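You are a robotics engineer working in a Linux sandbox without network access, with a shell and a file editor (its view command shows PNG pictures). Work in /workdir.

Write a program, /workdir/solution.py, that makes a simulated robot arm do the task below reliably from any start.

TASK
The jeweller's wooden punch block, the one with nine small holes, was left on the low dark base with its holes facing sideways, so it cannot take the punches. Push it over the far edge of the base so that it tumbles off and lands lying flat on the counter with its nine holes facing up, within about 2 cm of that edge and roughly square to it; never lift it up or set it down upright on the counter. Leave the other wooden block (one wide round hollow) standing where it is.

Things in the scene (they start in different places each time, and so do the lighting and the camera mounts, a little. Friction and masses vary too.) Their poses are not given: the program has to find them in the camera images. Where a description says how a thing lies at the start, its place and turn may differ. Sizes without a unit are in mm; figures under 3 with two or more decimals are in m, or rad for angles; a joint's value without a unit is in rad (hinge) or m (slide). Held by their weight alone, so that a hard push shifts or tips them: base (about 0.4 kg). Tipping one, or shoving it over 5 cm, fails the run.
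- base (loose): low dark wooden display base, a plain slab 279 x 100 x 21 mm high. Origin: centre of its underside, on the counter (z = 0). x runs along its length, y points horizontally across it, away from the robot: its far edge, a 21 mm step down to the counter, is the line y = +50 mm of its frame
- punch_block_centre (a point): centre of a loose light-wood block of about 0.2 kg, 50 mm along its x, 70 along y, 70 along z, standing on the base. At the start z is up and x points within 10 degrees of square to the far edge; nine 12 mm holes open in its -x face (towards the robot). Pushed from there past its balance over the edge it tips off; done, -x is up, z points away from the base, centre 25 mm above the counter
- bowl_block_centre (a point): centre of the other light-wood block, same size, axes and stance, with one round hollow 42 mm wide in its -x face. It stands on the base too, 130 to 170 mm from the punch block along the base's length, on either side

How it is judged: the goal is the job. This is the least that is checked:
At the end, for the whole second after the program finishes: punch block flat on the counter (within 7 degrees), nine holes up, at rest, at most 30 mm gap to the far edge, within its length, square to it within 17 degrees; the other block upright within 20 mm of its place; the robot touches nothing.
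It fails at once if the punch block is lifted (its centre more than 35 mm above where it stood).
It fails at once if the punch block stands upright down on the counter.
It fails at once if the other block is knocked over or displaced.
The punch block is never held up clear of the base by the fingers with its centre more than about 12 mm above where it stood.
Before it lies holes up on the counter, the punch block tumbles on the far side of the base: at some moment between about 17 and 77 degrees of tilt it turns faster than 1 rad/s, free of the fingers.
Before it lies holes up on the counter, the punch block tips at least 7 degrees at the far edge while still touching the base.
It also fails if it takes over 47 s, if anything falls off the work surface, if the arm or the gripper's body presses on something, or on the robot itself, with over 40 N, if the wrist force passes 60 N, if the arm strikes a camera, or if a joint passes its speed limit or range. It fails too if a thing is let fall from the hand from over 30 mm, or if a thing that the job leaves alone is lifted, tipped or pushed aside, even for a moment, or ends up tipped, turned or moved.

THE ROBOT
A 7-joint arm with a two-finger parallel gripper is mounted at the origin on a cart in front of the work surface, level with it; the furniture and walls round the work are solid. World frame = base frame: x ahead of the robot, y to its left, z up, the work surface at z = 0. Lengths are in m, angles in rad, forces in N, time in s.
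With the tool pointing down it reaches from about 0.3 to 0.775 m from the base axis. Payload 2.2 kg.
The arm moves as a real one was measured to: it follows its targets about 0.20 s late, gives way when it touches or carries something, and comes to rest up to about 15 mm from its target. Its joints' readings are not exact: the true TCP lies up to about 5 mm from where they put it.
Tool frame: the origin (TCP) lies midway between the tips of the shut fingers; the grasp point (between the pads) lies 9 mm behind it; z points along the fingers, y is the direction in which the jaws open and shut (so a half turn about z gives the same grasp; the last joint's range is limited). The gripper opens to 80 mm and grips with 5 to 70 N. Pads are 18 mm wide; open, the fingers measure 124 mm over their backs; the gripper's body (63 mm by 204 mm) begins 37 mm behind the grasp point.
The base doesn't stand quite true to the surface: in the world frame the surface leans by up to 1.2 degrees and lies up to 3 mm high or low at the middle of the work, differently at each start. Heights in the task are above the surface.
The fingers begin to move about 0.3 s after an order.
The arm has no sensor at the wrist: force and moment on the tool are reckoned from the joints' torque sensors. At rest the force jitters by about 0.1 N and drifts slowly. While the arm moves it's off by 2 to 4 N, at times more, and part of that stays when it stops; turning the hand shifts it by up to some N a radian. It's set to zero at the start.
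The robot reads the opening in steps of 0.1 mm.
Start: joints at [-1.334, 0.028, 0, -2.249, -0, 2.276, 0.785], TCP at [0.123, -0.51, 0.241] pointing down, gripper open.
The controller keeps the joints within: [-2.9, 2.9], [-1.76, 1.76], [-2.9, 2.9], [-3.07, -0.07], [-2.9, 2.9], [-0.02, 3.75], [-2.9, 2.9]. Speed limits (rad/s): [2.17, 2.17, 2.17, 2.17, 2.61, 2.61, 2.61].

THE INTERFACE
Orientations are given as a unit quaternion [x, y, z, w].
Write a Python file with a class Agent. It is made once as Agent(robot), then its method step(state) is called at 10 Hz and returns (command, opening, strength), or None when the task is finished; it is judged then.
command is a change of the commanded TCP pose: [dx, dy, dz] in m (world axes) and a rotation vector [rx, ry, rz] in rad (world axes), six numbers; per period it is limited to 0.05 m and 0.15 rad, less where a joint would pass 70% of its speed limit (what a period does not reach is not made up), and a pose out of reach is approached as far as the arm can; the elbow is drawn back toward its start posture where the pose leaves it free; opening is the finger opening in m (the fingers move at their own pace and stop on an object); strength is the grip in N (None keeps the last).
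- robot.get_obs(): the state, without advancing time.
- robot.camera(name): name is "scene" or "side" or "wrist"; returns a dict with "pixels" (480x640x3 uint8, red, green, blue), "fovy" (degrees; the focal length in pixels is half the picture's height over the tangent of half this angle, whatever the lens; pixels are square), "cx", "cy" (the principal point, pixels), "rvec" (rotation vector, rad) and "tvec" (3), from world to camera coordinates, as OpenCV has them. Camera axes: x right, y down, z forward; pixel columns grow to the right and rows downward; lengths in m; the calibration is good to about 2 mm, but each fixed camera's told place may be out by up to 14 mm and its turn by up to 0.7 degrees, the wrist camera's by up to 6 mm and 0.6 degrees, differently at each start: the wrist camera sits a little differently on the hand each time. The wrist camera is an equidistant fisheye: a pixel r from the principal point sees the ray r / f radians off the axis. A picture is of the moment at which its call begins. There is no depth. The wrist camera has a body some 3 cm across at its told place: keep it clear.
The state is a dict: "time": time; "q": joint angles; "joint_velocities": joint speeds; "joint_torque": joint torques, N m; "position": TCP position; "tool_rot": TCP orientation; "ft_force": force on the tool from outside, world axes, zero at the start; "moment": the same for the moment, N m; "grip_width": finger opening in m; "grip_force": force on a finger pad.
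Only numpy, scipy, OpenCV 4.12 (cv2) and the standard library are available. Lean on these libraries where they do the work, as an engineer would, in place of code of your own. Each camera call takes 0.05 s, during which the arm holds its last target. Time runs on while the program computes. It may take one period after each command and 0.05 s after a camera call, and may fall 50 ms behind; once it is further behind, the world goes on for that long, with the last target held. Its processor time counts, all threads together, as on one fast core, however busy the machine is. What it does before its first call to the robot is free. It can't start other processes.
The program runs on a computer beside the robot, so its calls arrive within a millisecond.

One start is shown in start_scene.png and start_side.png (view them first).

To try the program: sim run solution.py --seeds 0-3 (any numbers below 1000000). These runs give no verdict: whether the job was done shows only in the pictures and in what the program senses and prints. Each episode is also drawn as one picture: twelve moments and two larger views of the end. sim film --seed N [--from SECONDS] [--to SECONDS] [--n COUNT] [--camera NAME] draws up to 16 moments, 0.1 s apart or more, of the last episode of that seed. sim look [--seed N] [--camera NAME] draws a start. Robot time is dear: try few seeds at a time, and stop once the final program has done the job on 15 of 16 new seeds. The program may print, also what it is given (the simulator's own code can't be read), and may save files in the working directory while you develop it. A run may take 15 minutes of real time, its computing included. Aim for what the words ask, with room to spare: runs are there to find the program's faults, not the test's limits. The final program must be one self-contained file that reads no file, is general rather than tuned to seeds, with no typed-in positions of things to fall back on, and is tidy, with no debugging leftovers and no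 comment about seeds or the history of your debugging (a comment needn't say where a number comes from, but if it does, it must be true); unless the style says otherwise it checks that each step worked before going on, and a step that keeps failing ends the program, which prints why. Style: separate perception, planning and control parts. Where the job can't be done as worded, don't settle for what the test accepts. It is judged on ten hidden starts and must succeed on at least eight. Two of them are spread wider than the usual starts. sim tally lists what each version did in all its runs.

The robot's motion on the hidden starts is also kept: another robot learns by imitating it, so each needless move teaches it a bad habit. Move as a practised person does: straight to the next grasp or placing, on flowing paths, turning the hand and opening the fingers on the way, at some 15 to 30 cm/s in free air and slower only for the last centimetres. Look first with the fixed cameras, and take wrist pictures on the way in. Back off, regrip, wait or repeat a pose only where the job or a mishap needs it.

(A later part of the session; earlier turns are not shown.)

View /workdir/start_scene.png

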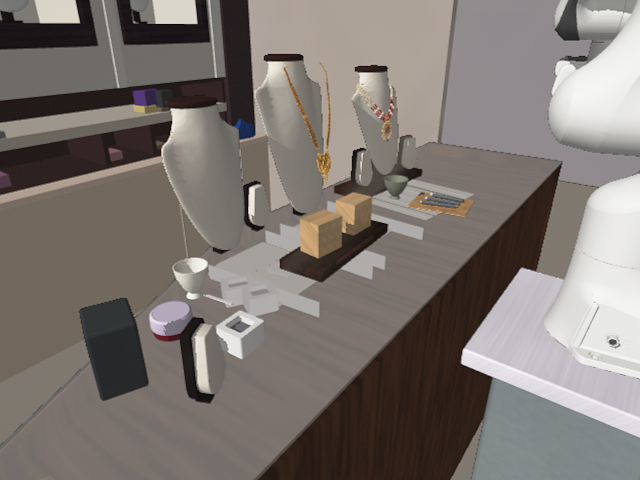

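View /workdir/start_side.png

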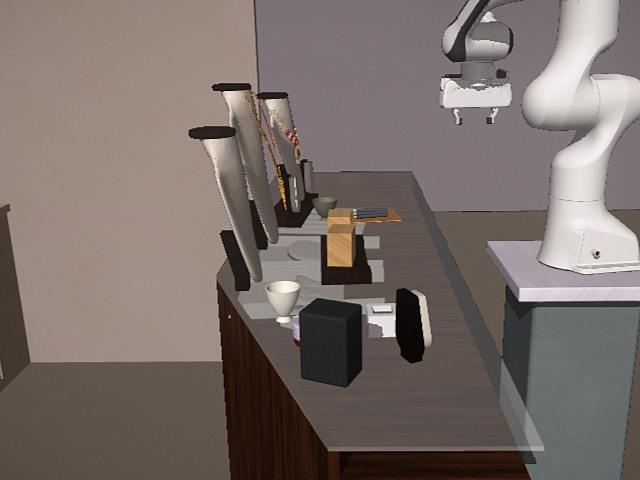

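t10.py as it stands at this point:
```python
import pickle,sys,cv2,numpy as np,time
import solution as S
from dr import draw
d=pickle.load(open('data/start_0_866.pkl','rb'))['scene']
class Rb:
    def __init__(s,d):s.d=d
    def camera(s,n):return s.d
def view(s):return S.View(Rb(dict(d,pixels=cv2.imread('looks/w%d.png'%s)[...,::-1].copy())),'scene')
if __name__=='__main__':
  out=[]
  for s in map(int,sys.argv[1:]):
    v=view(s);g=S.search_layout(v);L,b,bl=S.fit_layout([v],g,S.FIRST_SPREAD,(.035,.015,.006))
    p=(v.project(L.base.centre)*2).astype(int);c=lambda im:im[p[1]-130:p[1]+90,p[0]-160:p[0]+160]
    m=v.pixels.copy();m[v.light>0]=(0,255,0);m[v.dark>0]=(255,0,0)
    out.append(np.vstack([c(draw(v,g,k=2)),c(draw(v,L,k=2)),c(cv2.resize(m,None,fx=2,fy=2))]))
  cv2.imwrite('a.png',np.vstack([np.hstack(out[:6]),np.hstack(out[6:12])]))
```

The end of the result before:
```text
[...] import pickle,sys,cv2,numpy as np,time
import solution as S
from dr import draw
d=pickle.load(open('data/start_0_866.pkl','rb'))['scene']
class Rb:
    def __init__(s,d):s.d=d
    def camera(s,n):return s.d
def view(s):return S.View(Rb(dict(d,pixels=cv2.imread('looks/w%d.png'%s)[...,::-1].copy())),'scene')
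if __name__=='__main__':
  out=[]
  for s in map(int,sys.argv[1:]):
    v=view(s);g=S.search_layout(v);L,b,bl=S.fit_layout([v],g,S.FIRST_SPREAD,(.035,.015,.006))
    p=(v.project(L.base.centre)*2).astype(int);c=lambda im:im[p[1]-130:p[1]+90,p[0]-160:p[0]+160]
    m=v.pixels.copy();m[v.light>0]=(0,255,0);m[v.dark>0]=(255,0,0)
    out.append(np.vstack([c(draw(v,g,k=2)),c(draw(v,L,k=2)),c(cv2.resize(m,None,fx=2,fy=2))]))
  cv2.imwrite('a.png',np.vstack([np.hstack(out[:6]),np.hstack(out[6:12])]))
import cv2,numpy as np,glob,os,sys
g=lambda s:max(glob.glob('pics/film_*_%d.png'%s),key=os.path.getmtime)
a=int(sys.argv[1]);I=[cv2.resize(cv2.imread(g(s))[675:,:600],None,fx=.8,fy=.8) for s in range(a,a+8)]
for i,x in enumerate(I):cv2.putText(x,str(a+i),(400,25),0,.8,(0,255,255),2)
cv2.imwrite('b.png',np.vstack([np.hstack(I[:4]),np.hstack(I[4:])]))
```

```bash
cd /workdir && sed -n 312,560p solution.py; cat dr.py t20.py
```

```text
        self.wrist_fixes[self.punch] = 0

    def find_landed(self, wrist_view):
        """The layout with the punch block lying holes up past the far edge; None if it is not."""
        guess = Layout(self.layout.params)
        guess.places[self.punch, [0, 2]] = FAR_EDGE + 0.015 + BLOCK_SIZE[2] / 2, 0.0
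        spread = WRIST_SPREAD / 3
        spread[6:].reshape(2, 3)[self.punch] = 0.015, 0.01, 0.15
        fit = fit_layout([wrist_view], Layout(guess.params, self.punch), spread, (0.025, 0.01, 0.003))
        holes_up = hole_score(wrist_view, fit.layout.blocks[self.punch]) > self.HOLES_SEEN
        return fit.layout if holes_up and fit.block_support[self.punch] > 0.08 else None

    def other_block_shift(self, scene_view, landed):
        """How far the other block's corners have moved on the base since the first scene picture."""
        before, other = self.first_layout, 1 - self.punch
        guess = Layout(before.params)
        guess.places[self.punch] = landed.places[self.punch]
        after = fit_layout([scene_view], Layout(guess.params, self.punch), FIRST_SPREAD / 4, (0.02, 0.006)).layout
        then, now = (layout.base.to_local(layout.blocks[other].corners()) for layout in (before, after))
        return np.linalg.norm(now - then, axis=1).max()


def landing(layout):
    """The fallen block's gap to the far edge (m, at its middle) and its angle off square."""
    x, _, yaw = layout.places[layout.fallen]
    return x - BLOCK_SIZE[2] / 2 - FAR_EDGE, abs(yaw)


# -------------------------------------------------------------------- planning

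PERIOD = 0.1
CRUISE_SPEED = 0.28
NEAR_SPEED = 0.10
PUSH_SPEED = 0.04
TURN_SPEED = 0.4
ACCELERATION = 0.7
BRAKING = 0.18
MIN_RADIUS = 0.33  # from the robot's axis
SWEEP_RADIUS = 0.42  # the way in bows out to here, which keeps the elbow open
FLIP = Rotation.from_rotvec([np.pi, 0, 0])  # from z up to the tool's z down

# Pushed this high the block skids little as it tumbles, and the gripper's body passes over
# the other block.
PUSH_HEIGHT = 0.046
# The fingertips bear on the solid margins of the face: they would hook in its holes.
# So far apart, they also square the block up as it slides.
PUSH_OPENING = 0.052
TIP_LEAD = 0.009  # front of the fingertips ahead of the TCP
WIDE_OPEN = 0.080
CAGE_OPENING = 0.071  # guides the block by its sides without gripping it, so cannot lift it
CAGE_SPAN = 0.066  # needed to either side of the block's centre for the wide-open fingers
STOP_SHORT = 0.013  # fingertips short of the far edge at the end, well past the block's balance
TIDY_GAP = 0.013  # left between the edge and a block that landed too far out
WRIST_CAMERA = np.array([0.081, 0.014, -0.092])  # in the tool frame
BODY_HEEL = np.linspace([-0.0315, -0.102, -0.046], [-0.0315, 0.102, -0.046], 41)  # lowest edge of the body

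# Front line (y, x) of the fixed displays at the back of the counter, measured by touch with the
# shut fingers; it therefore already holds 13 mm of the block's half width on either side.
FURNITURE_FRONT = np.array([(-0.25, 0.617), (-0.18, 0.642), (-0.15, 0.649), (-0.06, 0.657), (-0.033, 0.684),
                            (0.085, 0.686), (0.124, 0.657), (0.18, 0.648)])
# Free counter past the far edge: too little to try, enough for the tumble, worth moving for.
LEAST_ROOM, ENOUGH_ROOM, AMPLE_ROOM = 0.060, 0.080, 0.090


def landing_room(base, places):
    """Free counter between the far edge and the furniture, for a block at each place along the base."""
    along = np.asarray(places)[..., None] + np.linspace(-0.022, 0.022, 5)
    edge = base.to_world([FAR_EDGE, 0, 0]) + along[..., None] * base.axes[:, 1]
    front = np.interp(edge[..., 1] + BLOCK_SIZE[2] * base.axes[1, 0], *FURNITURE_FRONT.T)
    return (front - edge[..., 0]).min(axis=-1) / base.axes[0, 0]


def choose_shift(layout, punch):
    """How far to slide the block along the base so that it has room to land, and that room."""
    def merit(places):
        """Room on average if the block lands a little to either side, as far as more of it helps."""
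        rooms = landing_room(layout.base, np.add.outer(places, [-0.01, 0.0, 0.01]))
        return np.minimum(rooms, AMPLE_ROOM).mean(axis=-1)

    here = layout.places[punch, 1]
    other = layout.base.to_local(layout.blocks[1 - punch].corners())[:, 1]
    outward = np.sign(here - other[0])
    nearest = outward * (outward * other).max() + outward * CAGE_SPAN
    furthest = outward * (BASE_SIZE[1] - BLOCK_SIZE[1]) / 2
    places = np.linspace(nearest, furthest, 60)
    best = places[np.argmax(merit(places) - 0.05 * np.abs(places - here))]
    fingers_fit = outward * (here - nearest) > -0.002
    if merit(here) >= ENOUGH_ROOM or merit(best) < merit(here) + 0.002 or not fingers_fit:
        best = here
    return best - here, landing_room(layout.base, best)


def gaze_pitch(position):
    """Pitch that brings the blocks into the wrist camera's view, as far as the elbow allows."""
    return np.interp(np.linalg.norm(position[:2]), [MIN_RADIUS, SWEEP_RADIUS], np.radians([4, 12]))


def pushed_out(point, radius):
    """The point, moved if need be to at least this distance from the robot's axis."""
    return point * np.array([max(1.0, radius / np.linalg.norm(point[:2]))] * 2 + [1.0])


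def bow(start, end):
    """A control point between two others that takes the hand round the robot's axis."""
    radius = min(SWEEP_RADIUS, np.linalg.norm([start[:2], end[:2]], axis=1).mean())
    middle = pushed_out((start + end) / 2, radius)
    middle[2] = 0.7 * start[2] + 0.3 * end[2]
    return middle


def hand_attitude(base, pitch, yaw=0.0):
    return Rotation.from_matrix(base.axes @ turn(z=yaw) @ turn(y=-pitch)) * FLIP


class Inspection:
    """A place short of the blocks from which the wrist camera sees both their -x faces."""

    def __init__(self, layout):
        across, along, _ = layout.places.mean(axis=0)
        self.place = pushed_out(layout.base.to_world([across - 0.145, along - 0.07, 0.21]), MIN_RADIUS)
        self.attitude = hand_attitude(layout.base, gaze_pitch(self.place))

    def way_in(self, start):
        return np.array([start, bow(start, self.place), self.place])


class Strokes:
    """The level strokes on the punch block: the push, or first a shift along the base."""

    def __init__(self, layout, punch, shift=0.0):
        self.base, self.shift = layout.base, shift
        block = layout.blocks[punch]
        _, along, yaw = layout.places[punch]
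        # The wrist camera rides ahead of the fingers; pitching the hand draws it back from the furniture.
        self.pitch = np.radians(np.interp(landing_room(self.base, along + shift), [0.08, 0.12], [18, 4]))
        self.attitude = hand_attitude(self.base, self.pitch, yaw if shift else 0.0)
        self.opening = WIDE_OPEN if shift else PUSH_OPENING
        self.heading = block.axes[:, 0] if shift else self.base.axes[:, 0]
        self.aim = block.to_world([-BLOCK_SIZE[0] / 2, 0, PUSH_HEIGHT - BLOCK_SIZE[2] / 2])
        self.face = ((block.corners() - self.aim) @ self.heading).min()

    def point(self, ahead, above=0.0):
        """TCP position with the front of the fingertips this far past the middle of the face."""
        return self.aim + (ahead - TIP_LEAD) * self.heading + above * self.base.axes[:, 2]

    def short_of_edge(self, distance):
        return self.point(FAR_EDGE - distance - self.base.to_local(self.aim)[0])

    def way_in(self, start):
        """Control points: round to behind the block, down, and level up to its face."""
        hover = pushed_out(self.point(self.face - 0.04, 0.11), MIN_RADIUS)
        return np.array([start, bow(start, hover), hover, self.point(self.face - 0.035, 0.02),
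                         self.point(self.face - 0.028), self.point(self.face - 0.008)])

    def shift_poses(self):
        """With the pads beside the block's centre; with it shifted and squared; backed out behind it."""
        depth = BLOCK_SIZE[0] / 2 + TIP_LEAD
        beside = self.point(depth)
        shifted = beside + self.shift * self.base.axes[:, 1]
        square = hand_attitude(self.base, self.pitch)
        return (beside, self.attitude), (shifted, square), (shifted - (depth + 0.01) * self.base.axes[:, 0], square)


def plan_tidying(layout):
    """Poses from which and to which to slide the landed block, held by its sides, up to the edge.

    The hand is pitched no more than the wrist camera needs to clear the furniture, and holds
    the block far enough out for its body to clear the other block. None if no hold does both.
    """
    base, other = layout.base, layout.blocks[1 - layout.fallen]
    x, y, yaw = layout.places[layout.fallen]
    height = BLOCK_SIZE[0] - 0.013 - BASE_TOP
    for pitch, inset in itertools.product(np.radians([4, 12, 20, 28]), (0.0, 0.01, 0.02)):
        poses = [(base.to_world(np.array([across, y, height]) + turn(z=angle) @ [-inset, 0, 0]),
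                  hand_attitude(base, pitch, angle))
                 for across, angle in ((x, yaw), (FAR_EDGE + TIDY_GAP + BLOCK_SIZE[2] / 2, 0.0))]
        camera = poses[0][0] + poses[0][1].apply(WRIST_CAMERA)
        body = np.vstack([other.to_local(position + attitude.apply(BODY_HEEL)) for position, attitude in poses])
        if (camera[0] + 0.035 < np.interp(camera[1], *FURNITURE_FRONT.T)
                and (np.abs(body) - BLOCK_SIZE / 2).max(axis=1).min() > 0.006):
            return poses
    return None


class Path:
    """Positions, one per period, along a spline that is re-aimed as it goes; ends at pushing speed."""

    SAMPLES = np.linspace(0, 1, 200)

    def __init__(self, points, top_speed, speed=0.0):
        self.points, self.top_speed, self.speed = points, top_speed, speed
        self.degree = min(3, len(points) - 1)
        self.knots = np.pad(np.linspace(0, 1, len(points) - self.degree + 1), self.degree, "edge")
        self.progress = self.done = 0.0
        self.remaining = np.inf

    def advance(self, points):
        self.points = (self.points + points) / 2
        spline = BSpline(self.knots, self.points, self.degree)
        arc = np.r_[0, np.cumsum(np.linalg.norm(np.diff(spline(self.SAMPLES), axis=0), axis=1))]
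        done = np.interp(self.progress, self.SAMPLES, arc)
        room = max(arc[-1] - done - self.speed * PERIOD, 0.0)
        self.speed = min(self.speed + ACCELERATION * PERIOD, self.top_speed,
                         np.sqrt(PUSH_SPEED ** 2 + 2 * BRAKING * room))
        self.done = done + self.speed * PERIOD
        self.progress, self.remaining = np.interp(self.done, arc, self.SAMPLES), arc[-1] - self.done
        return spline(self.progress)


def smoothstep(share):
    share = np.clip(share, 0.0, 1.0)
    return share * share * (3 - 2 * share)


def attitude_on_way_in(path, position, first, last):
    """The hand's attitude, blended in the plane of the arm.

    It turns about its own axis early, and pitches to bring the blocks into the wrist camera's
    view. Any further tilt waits until the descent: higher up it would swing the wrist and
    elbow through a singularity.
    """
    def bearing(point):
        return Rotation.from_rotvec([0, 0, np.arctan2(point[1], point[0])])

    first, last = ((bearing(point).inv() * attitude * FLIP).as_euler("XYZ")
                   for point, attitude in ((path.points[0], first), (path.points[-1], last)))
    early = smoothstep(path.done / max(path.done + path.remaining - 0.06, 0.05))
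    late = smoothstep(1 - path.remaining / min(0.13, path.done + path.remaining))
    shares = np.array([early, smoothstep(path.done / 0.15), early])
    gaze = first + shares * (np.array([0, -gaze_pitch(position), last[2]]) - first)
    return bearing(position) * Rotation.from_euler("XYZ", gaze + late * (last - gaze)) * FLIP


def straight(start, end, speed):
    """Positions, one per period, along a line at a steady speed."""
    steps = max(1, int(np.ceil(np.linalg.norm(end - start) / (speed * PERIOD))))
    return np.linspace(start, end, steps + 1)[1:]


def eased(start, end, speed):
    """Poses, one per period, from rest at one pose to rest at another, at this mean speed."""
    shift, twist = end[0] - start[0], end[1] * start[1].inv()
    steps = int(max(np.linalg.norm(shift) / speed, twist.magnitude() / TURN_SPEED) / PERIOD) + 1
    return [(start[0] + share * shift, twist ** share * start[1])
            for share in smoothstep(np.linspace(0, 1, steps + 1)[1:])]


# --------------------------------------------------------------------- control

from perc import *
def draw(v,L,boxes=None,k=1):
    im=cv2.resize(v.pixels[...,::-1],None,fx=k,fy=k)
    for b,c in zip(boxes or [L.base]+L.blocks,[(255,255,0),(0,0,255),(0,255,0)]):
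        P=b.to_world(CORNER_SIGNS*b.size/2)
        for i,j in EDGE_ENDS:
            p=(v.project(np.linspace(P[i],P[j],12))+.5)*k-.5
            cv2.polylines(im,[(p*16).astype(np.int32)],False,c,1,cv2.LINE_AA,4)
    return im
import pickle,glob,sys,numpy as np,cv2,solution as S
from t10 import Rb
from scipy.optimize import least_squares
from dr import draw
np.set_printoptions(precision=1,suppress=True,linewidth=200)
ims=[]
for f in sys.argv[1:]:
    log,shots=pickle.load(open(f,'rb'));sc=S.Scene(*[S.View(Rb(s[2]),s[0]) for s in shots[:2]])
    P=shots[-1][3];sc.layout=S.Layout(P);k=int(np.argmin([np.linalg.norm(b.centre-shots[-1][4]['position']) for b in sc.layout.blocks]));sc.hole_scores=np.eye(2)[k]
    v=S.View(Rb(shots[-1][2]),'wrist');L=sc.find_landed(v)
    if not L: print(f,'none');continue
    b=L.blocks[k];r=v.outline(v.light)@v.rot;x=np.zeros(6)
    mk=lambda x:S.Box(b.centre+L.base.axes@x[:3],L.base.axes@S.turn(*x[3:])@L.base.axes.T@b.axes,b.size)
    for g in(12,6,3):
        l=r[abs(mk(x).angle_outside(v.eye,r))*v.focal<g];x=least_squares(lambda x:mk(x).angle_outside(v.eye,l)*v.focal+.5,x,loss='soft_l1',x_scale=.01).x
    c=L.base.to_local(mk(x).corners())
    print(f,np.array(S.landing(L))*[1e3,57.3],'d',x[:3]*1e3,'tilt',np.degrees(x[3:]),'min gap %.1f'%((c[:,0].min()-.05)*1e3),len(l))
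    p=v.project(b.centre).astype(int);ims.append(cv2.resize(cv2.getRectSubPix(v.pixels[...,::-1].copy(),(240,240),tuple(map(float,p))),None,fx=2,fy=2))
cv2.imwrite('a.png',np.hstack(ims[:4]))
```

```bash
cd /workdir && cat > t21.py <<'E'
import pickle,sys,numpy as np,cv2,solution as S
from t10 import Rb
from dr import draw
np.set_printoptions(precision=3,suppress=True,linewidth=200)
log,shots=pickle.load(open(sys.argv[1],'rb'));sc=S.Scene(*[S.View(Rb(s[2]),s[0]) for s in shots[:2]])
ims=[]
for n,t,d,P,st in shots[-4:]:
    if n!='wrist':continue
    L=S.Layout(P);k=int(np.argmin([np.linalg.norm(b.centre-st['position']) for b in L.blocks]))
    v=S.View(Rb(d),n);g=S.Layout(P);g.places[k,[0,2]]=.1,0
    sp=S.WRIST_SPREAD/3;sp[6:].reshape(2,3)[k]=.015,.01,.15
    f=S.fit_layout([v],S.Layout(g.params,k),sp,(.025,.01,.003))
    print(t,f.layout.places[k],f.block_support,f.base_support,S.hole_score(v,f.layout.blocks[k]))
    im=draw(v,f.layout);m=v.pixels[...,::-1].copy();m[v.light>0]=(0,255,0);m[v.dark>0]=(0,0,255);ims.append(np.vstack([im,m]))
cv2.imwrite('a.png',np.hstack(ims[-3:]))
E
python t21.py data/run_0.484_-0.004.pkl
```

View /workdir/a.png

```text
6.0583 [ 0.086  0.056 -0.009] [0.152 0.125] 0.23837025727937475 0.30313419447248363
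6.2083 [ 0.11   0.054 -0.091] [0.15  0.376] 0.3724201592445194 0.3642304472292222
7.0583 [ 0.11   0.054 -0.092] [0.307 0.391] 0.3741968020090661 0.3044009048628294
7.0583 [ 0.11   0.054 -0.093] [0.306 0.389] 0.37306388011503433 0.30802201691968895
```

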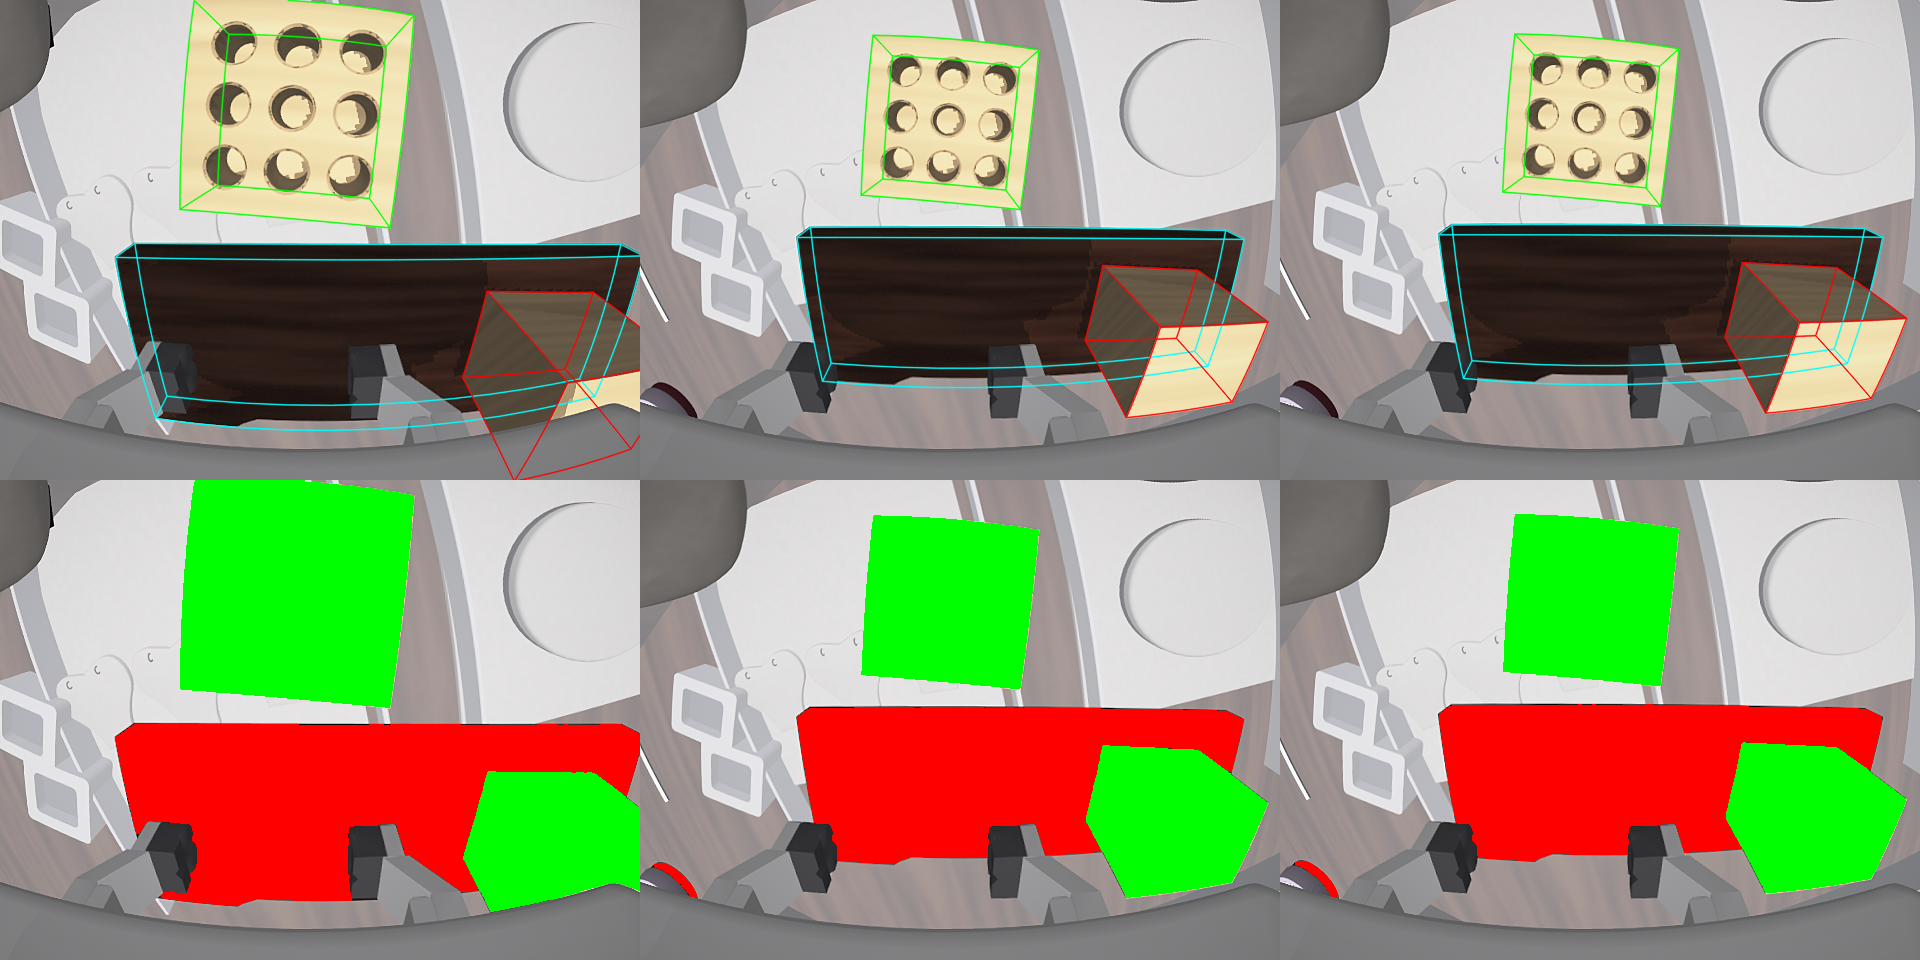

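```bash
cd /workdir && cat > t22.py <<'E'
import pickle,glob,numpy as np,solution as S
from t10 import Rb
R=[]
for f in sorted(glob.glob('data/run_*')+glob.glob('old/run_*')):
    log,shots=pickle.load(open(f,'rb'))
    n,t,d,P,st=shots[-1]
    if n!='wrist' or P is None:continue
    L=S.Layout(P);k=int(np.argmin([np.linalg.norm(b.centre-st['position']) for b in L.blocks]))
    v=S.View(Rb(d),n);g=S.Layout(P);g.places[k,[0,2]]=.1,0
    sp=S.WRIST_SPREAD/3;sp[6:].reshape(2,3)[k]=.015,.01,.15
    F=S.fit_layout([v],S.Layout(g.params,k),sp,(.025,.01,.003))
    o=F.layout.blocks[1-k];top=S.Box(o.centre+o.axes[:,2]*.01,o.axes@S.turn(y=np.pi/2),o.size)
    R.append((S.hole_score(v,F.layout.blocks[k]),F.block_support[k],S.hole_score(v,top),f))
for r in sorted(R)[:22]:print('%.2f sup %.2f plain %.2f %s'%r)
print(len(R),max(r[2] for r in R))
E
python t22.py
```

```text
-0.23 sup 0.15 plain -0.01 old/run_0.548_-0.002.pkl
-0.16 sup 0.10 plain 0.01 old/run_0.526_0.119.pkl
-0.07 sup 0.40 plain 0.04 old/run_0.441_-0.164.pkl
-0.03 sup 0.03 plain 0.00 old/run_0.534_-0.061.pkl
0.00 sup 0.00 plain -0.14 old/run_0.478_-0.069.pkl
0.00 sup 0.00 plain 0.14 old/run_0.529_0.098.pkl
0.00 sup 0.02 plain 0.12 old/run_0.436_-0.154.pkl
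0.00 sup 0.07 plain 0.00 old/run_0.553_0.003.pkl
0.02 sup 0.06 plain -0.04 old/run_0.548_-0.126.pkl
0.03 sup 0.07 plain 0.04 old/run_0.502_-0.170.pkl
0.03 sup 0.11 plain 0.00 old/run_0.560_-0.127.pkl
0.04 sup 0.12 plain 0.10 old/run_0.477_0.001.pkl
0.08 sup 0.10 plain 0.15 old/run_0.490_-0.157.pkl
0.17 sup 0.17 plain -0.01 old/run_0.556_0.016.pkl
0.22 sup 0.17 plain 0.35 old/run_0.557_0.085.pkl
0.31 sup 0.39 plain 0.31 data/run_0.484_-0.004.pkl
0.37 sup 0.35 plain 0.11 old/run_0.557_0.016.pkl
0.37 sup 0.36 plain -0.01 old/run_0.540_0.111.pkl
0.38 sup 0.39 plain -0.05 old/run_0.506_-0.168.pkl
0.39 sup 0.39 plain 0.10 old/run_0.534_0.014.pkl
0.41 sup 0.37 plain -0.05 data/run_0.496_0.113.pkl
0.42 sup 0.40 plain 0.10 old/run_0.449_-0.048.pkl
44 0.40692670036295886
```

```bash
cd /workdir && cat > t22.py <<'E'
import pickle,glob,numpy as np,solution as S
from t10 import Rb
for f in sorted(glob.glob('data/run_*')+glob.glob('old/run_*')):
    log,shots=pickle.load(open(f,'rb'));o=[]
    for n,t,d,P,st in shots[-7:]:
        if n!='wrist' or P is None or st['position'][2]>.135:continue
        L=S.Layout(P);k=int(np.argmin([np.linalg.norm(b.centre-st['position']) for b in L.blocks]))
        if L.base.to_local(st['position'])[0]<.0:continue
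        v=S.View(Rb(d),n);g=S.Layout(P);g.places[k,[0,2]]=.1,0
        sp=S.WRIST_SPREAD/3;sp[6:].reshape(2,3)[k]=.015,.01,.15
        F=S.fit_layout([v],S.Layout(g.params,k),sp,(.025,.01,.003))
        o.append('%s%.2f/%.2f'%('^' if st['position'][2]>.09 else '',S.hole_score(v,F.layout.blocks[k]),F.block_support[k]))
    print(f[-22:],*o)
E
python t22.py
```

```text
a/run_0.484_-0.004.pkl 0.30/0.13 0.36/0.38 ^0.30/0.39 ^0.31/0.39
ta/run_0.496_0.113.pkl 0.46/0.40 ^0.41/0.38 ^0.40/0.38 ^0.41/0.37
ta/run_0.540_0.056.pkl 0.08/0.11 0.42/0.38 ^0.44/0.36 ^0.44/0.35 ^0.45/0.35
ld/run_0.433_0.184.pkl 0.26/0.13 ^0.54/0.38 ^0.55/0.38
ld/run_0.433_0.185.pkl 0.55/0.43 ^0.66/0.37 ^0.67/0.37
d/run_0.436_-0.154.pkl
d/run_0.441_-0.164.pkl -0.09/0.46 -0.10/0.46 -0.10/0.46 -0.11/0.46 -0.10/0.46 -0.10/0.46 ^-0.07/0.40
d/run_0.443_-0.162.pkl 0.10/0.01 0.64/0.39 ^0.61/0.38 ^0.61/0.38
d/run_0.449_-0.048.pkl -0.18/0.12 0.37/0.45 ^0.42/0.40 ^0.42/0.40
ld/run_0.454_0.025.pkl 0.05/0.21 0.85/0.41 0.86/0.41 0.85/0.41 ^0.97/0.34
ld/run_0.454_0.029.pkl 0.72/0.45 ^0.64/0.38 ^0.66/0.37
ld/run_0.458_0.045.pkl 0.68/0.45 ^0.71/0.38 ^0.73/0.37
ld/run_0.459_0.047.pkl -0.00/0.08 0.65/0.46 ^0.57/0.41 ^0.57/0.40
d/run_0.462_-0.046.pkl -0.06/0.11 0.61/0.35 ^0.63/0.38 0.89/0.35 0.88/0.34
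d/run_0.462_-0.047.pkl -0.17/0.11 0.63/0.35 ^0.63/0.37 ^0.64/0.37
ld/run_0.466_0.043.pkl -0.00/0.18 0.95/0.40 0.95/0.40 0.95/0.40 ^0.97/0.34
d/run_0.473_-0.014.pkl -0.08/0.09 0.47/0.39 ^0.45/0.40 ^0.46/0.40
d/run_0.474_-0.051.pkl 0.54/0.44 ^0.53/0.40 ^0.54/0.40
d/run_0.476_-0.000.pkl 0.60/0.44 ^0.59/0.38 ^0.61/0.38
ld/run_0.477_0.001.pkl 0.09/0.06 0.05/0.04 0.04/0.05 0.05/0.11 0.05/0.05 0.03/0.12 0.04/0.12
d/run_0.478_-0.069.pkl
d/run_0.490_-0.156.pkl -0.10/0.01 0.96/0.34 ^0.97/0.38 ^0.97/0.38
d/run_0.490_-0.157.pkl 0.06/0.10 0.05/0.10 0.05/0.10 0.05/0.10 0.05/0.10 0.08/0.10 0.08/0.10
d/run_0.502_-0.170.pkl -0.03/0.07
d/run_0.504_-0.090.pkl 0.10/0.03 0.74/0.43 ^0.71/0.39 ^0.71/0.38
d/run_0.506_-0.168.pkl 0.40/0.37 ^0.37/0.39 ^0.38/0.39
ld/run_0.526_0.119.pkl -0.12/0.08 -0.11/0.07 -0.11/0.08 -0.12/0.08 -0.16/0.10 -0.15/0.10 -0.16/0.10
ld/run_0.528_0.025.pkl 0.84/0.41 ^0.82/0.38 ^0.82/0.38
ld/run_0.529_0.098.pkl
d/run_0.534_-0.061.pkl -0.06/0.08 -0.05/0.08 0.01/0.05 0.07/0.07 0.15/0.04 0.11/0.03 -0.03/0.03
ld/run_0.534_0.014.pkl -0.22/0.02 -0.22/0.02 0.04/0.05 -0.26/0.11 0.47/0.44 ^0.38/0.39 ^0.39/0.39
ld/run_0.540_0.111.pkl 0.46/0.39 ^0.37/0.37 ^0.37/0.36
d/run_0.541_-0.116.pkl 0.03/0.01 0.89/0.38 ^0.87/0.38 ^0.88/0.38
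d/run_0.542_-0.118.pkl 0.00/0.08 0.90/0.39 ^0.87/0.33 ^0.88/0.34
ld/run_0.544_0.002.pkl -0.07/0.09 0.49/0.39 ^0.63/0.36 ^0.62/0.34
d/run_0.548_-0.002.pkl -0.24/0.15 -0.25/0.15 -0.25/0.15 -0.24/0.15 -0.25/0.15 -0.23/0.15 -0.23/0.15
d/run_0.548_-0.126.pkl
d/run_0.549_-0.001.pkl -0.04/0.01 -0.04/0.02 0.38/0.10 ^0.59/0.35 ^0.59/0.35
d/run_0.551_-0.001.pkl -0.00/0.01 -0.14/0.03 -0.16/0.03 -0.08/0.09 0.65/0.39 ^0.66/0.35 ^0.67/0.35
ld/run_0.553_0.003.pkl
ld/run_0.555_0.007.pkl 0.27/0.16 0.62/0.31 ^0.57/0.27 ^0.58/0.27
ld/run_0.556_0.016.pkl 0.16/0.17 0.12/0.18 0.00/0.18 -0.17/0.21 -0.17/0.21 -0.17/0.21 ^0.17/0.17
ld/run_0.557_0.016.pkl 0.46/0.38 ^0.36/0.35 ^0.37/0.35
ld/run_0.557_0.085.pkl -0.03/0.18 0.11/0.18 0.18/0.18 0.20/0.18 0.19/0.18 0.19/0.18 ^0.22/0.17
ld/run_0.558_0.007.pkl -0.02/0.04 0.79/0.37 ^0.52/0.35 ^0.54/0.35
d/run_0.560_-0.127.pkl 0.03/0.10 0.02/0.10 0.02/0.10 0.01/0.11 0.01/0.11 0.02/0.11 0.03/0.11
```

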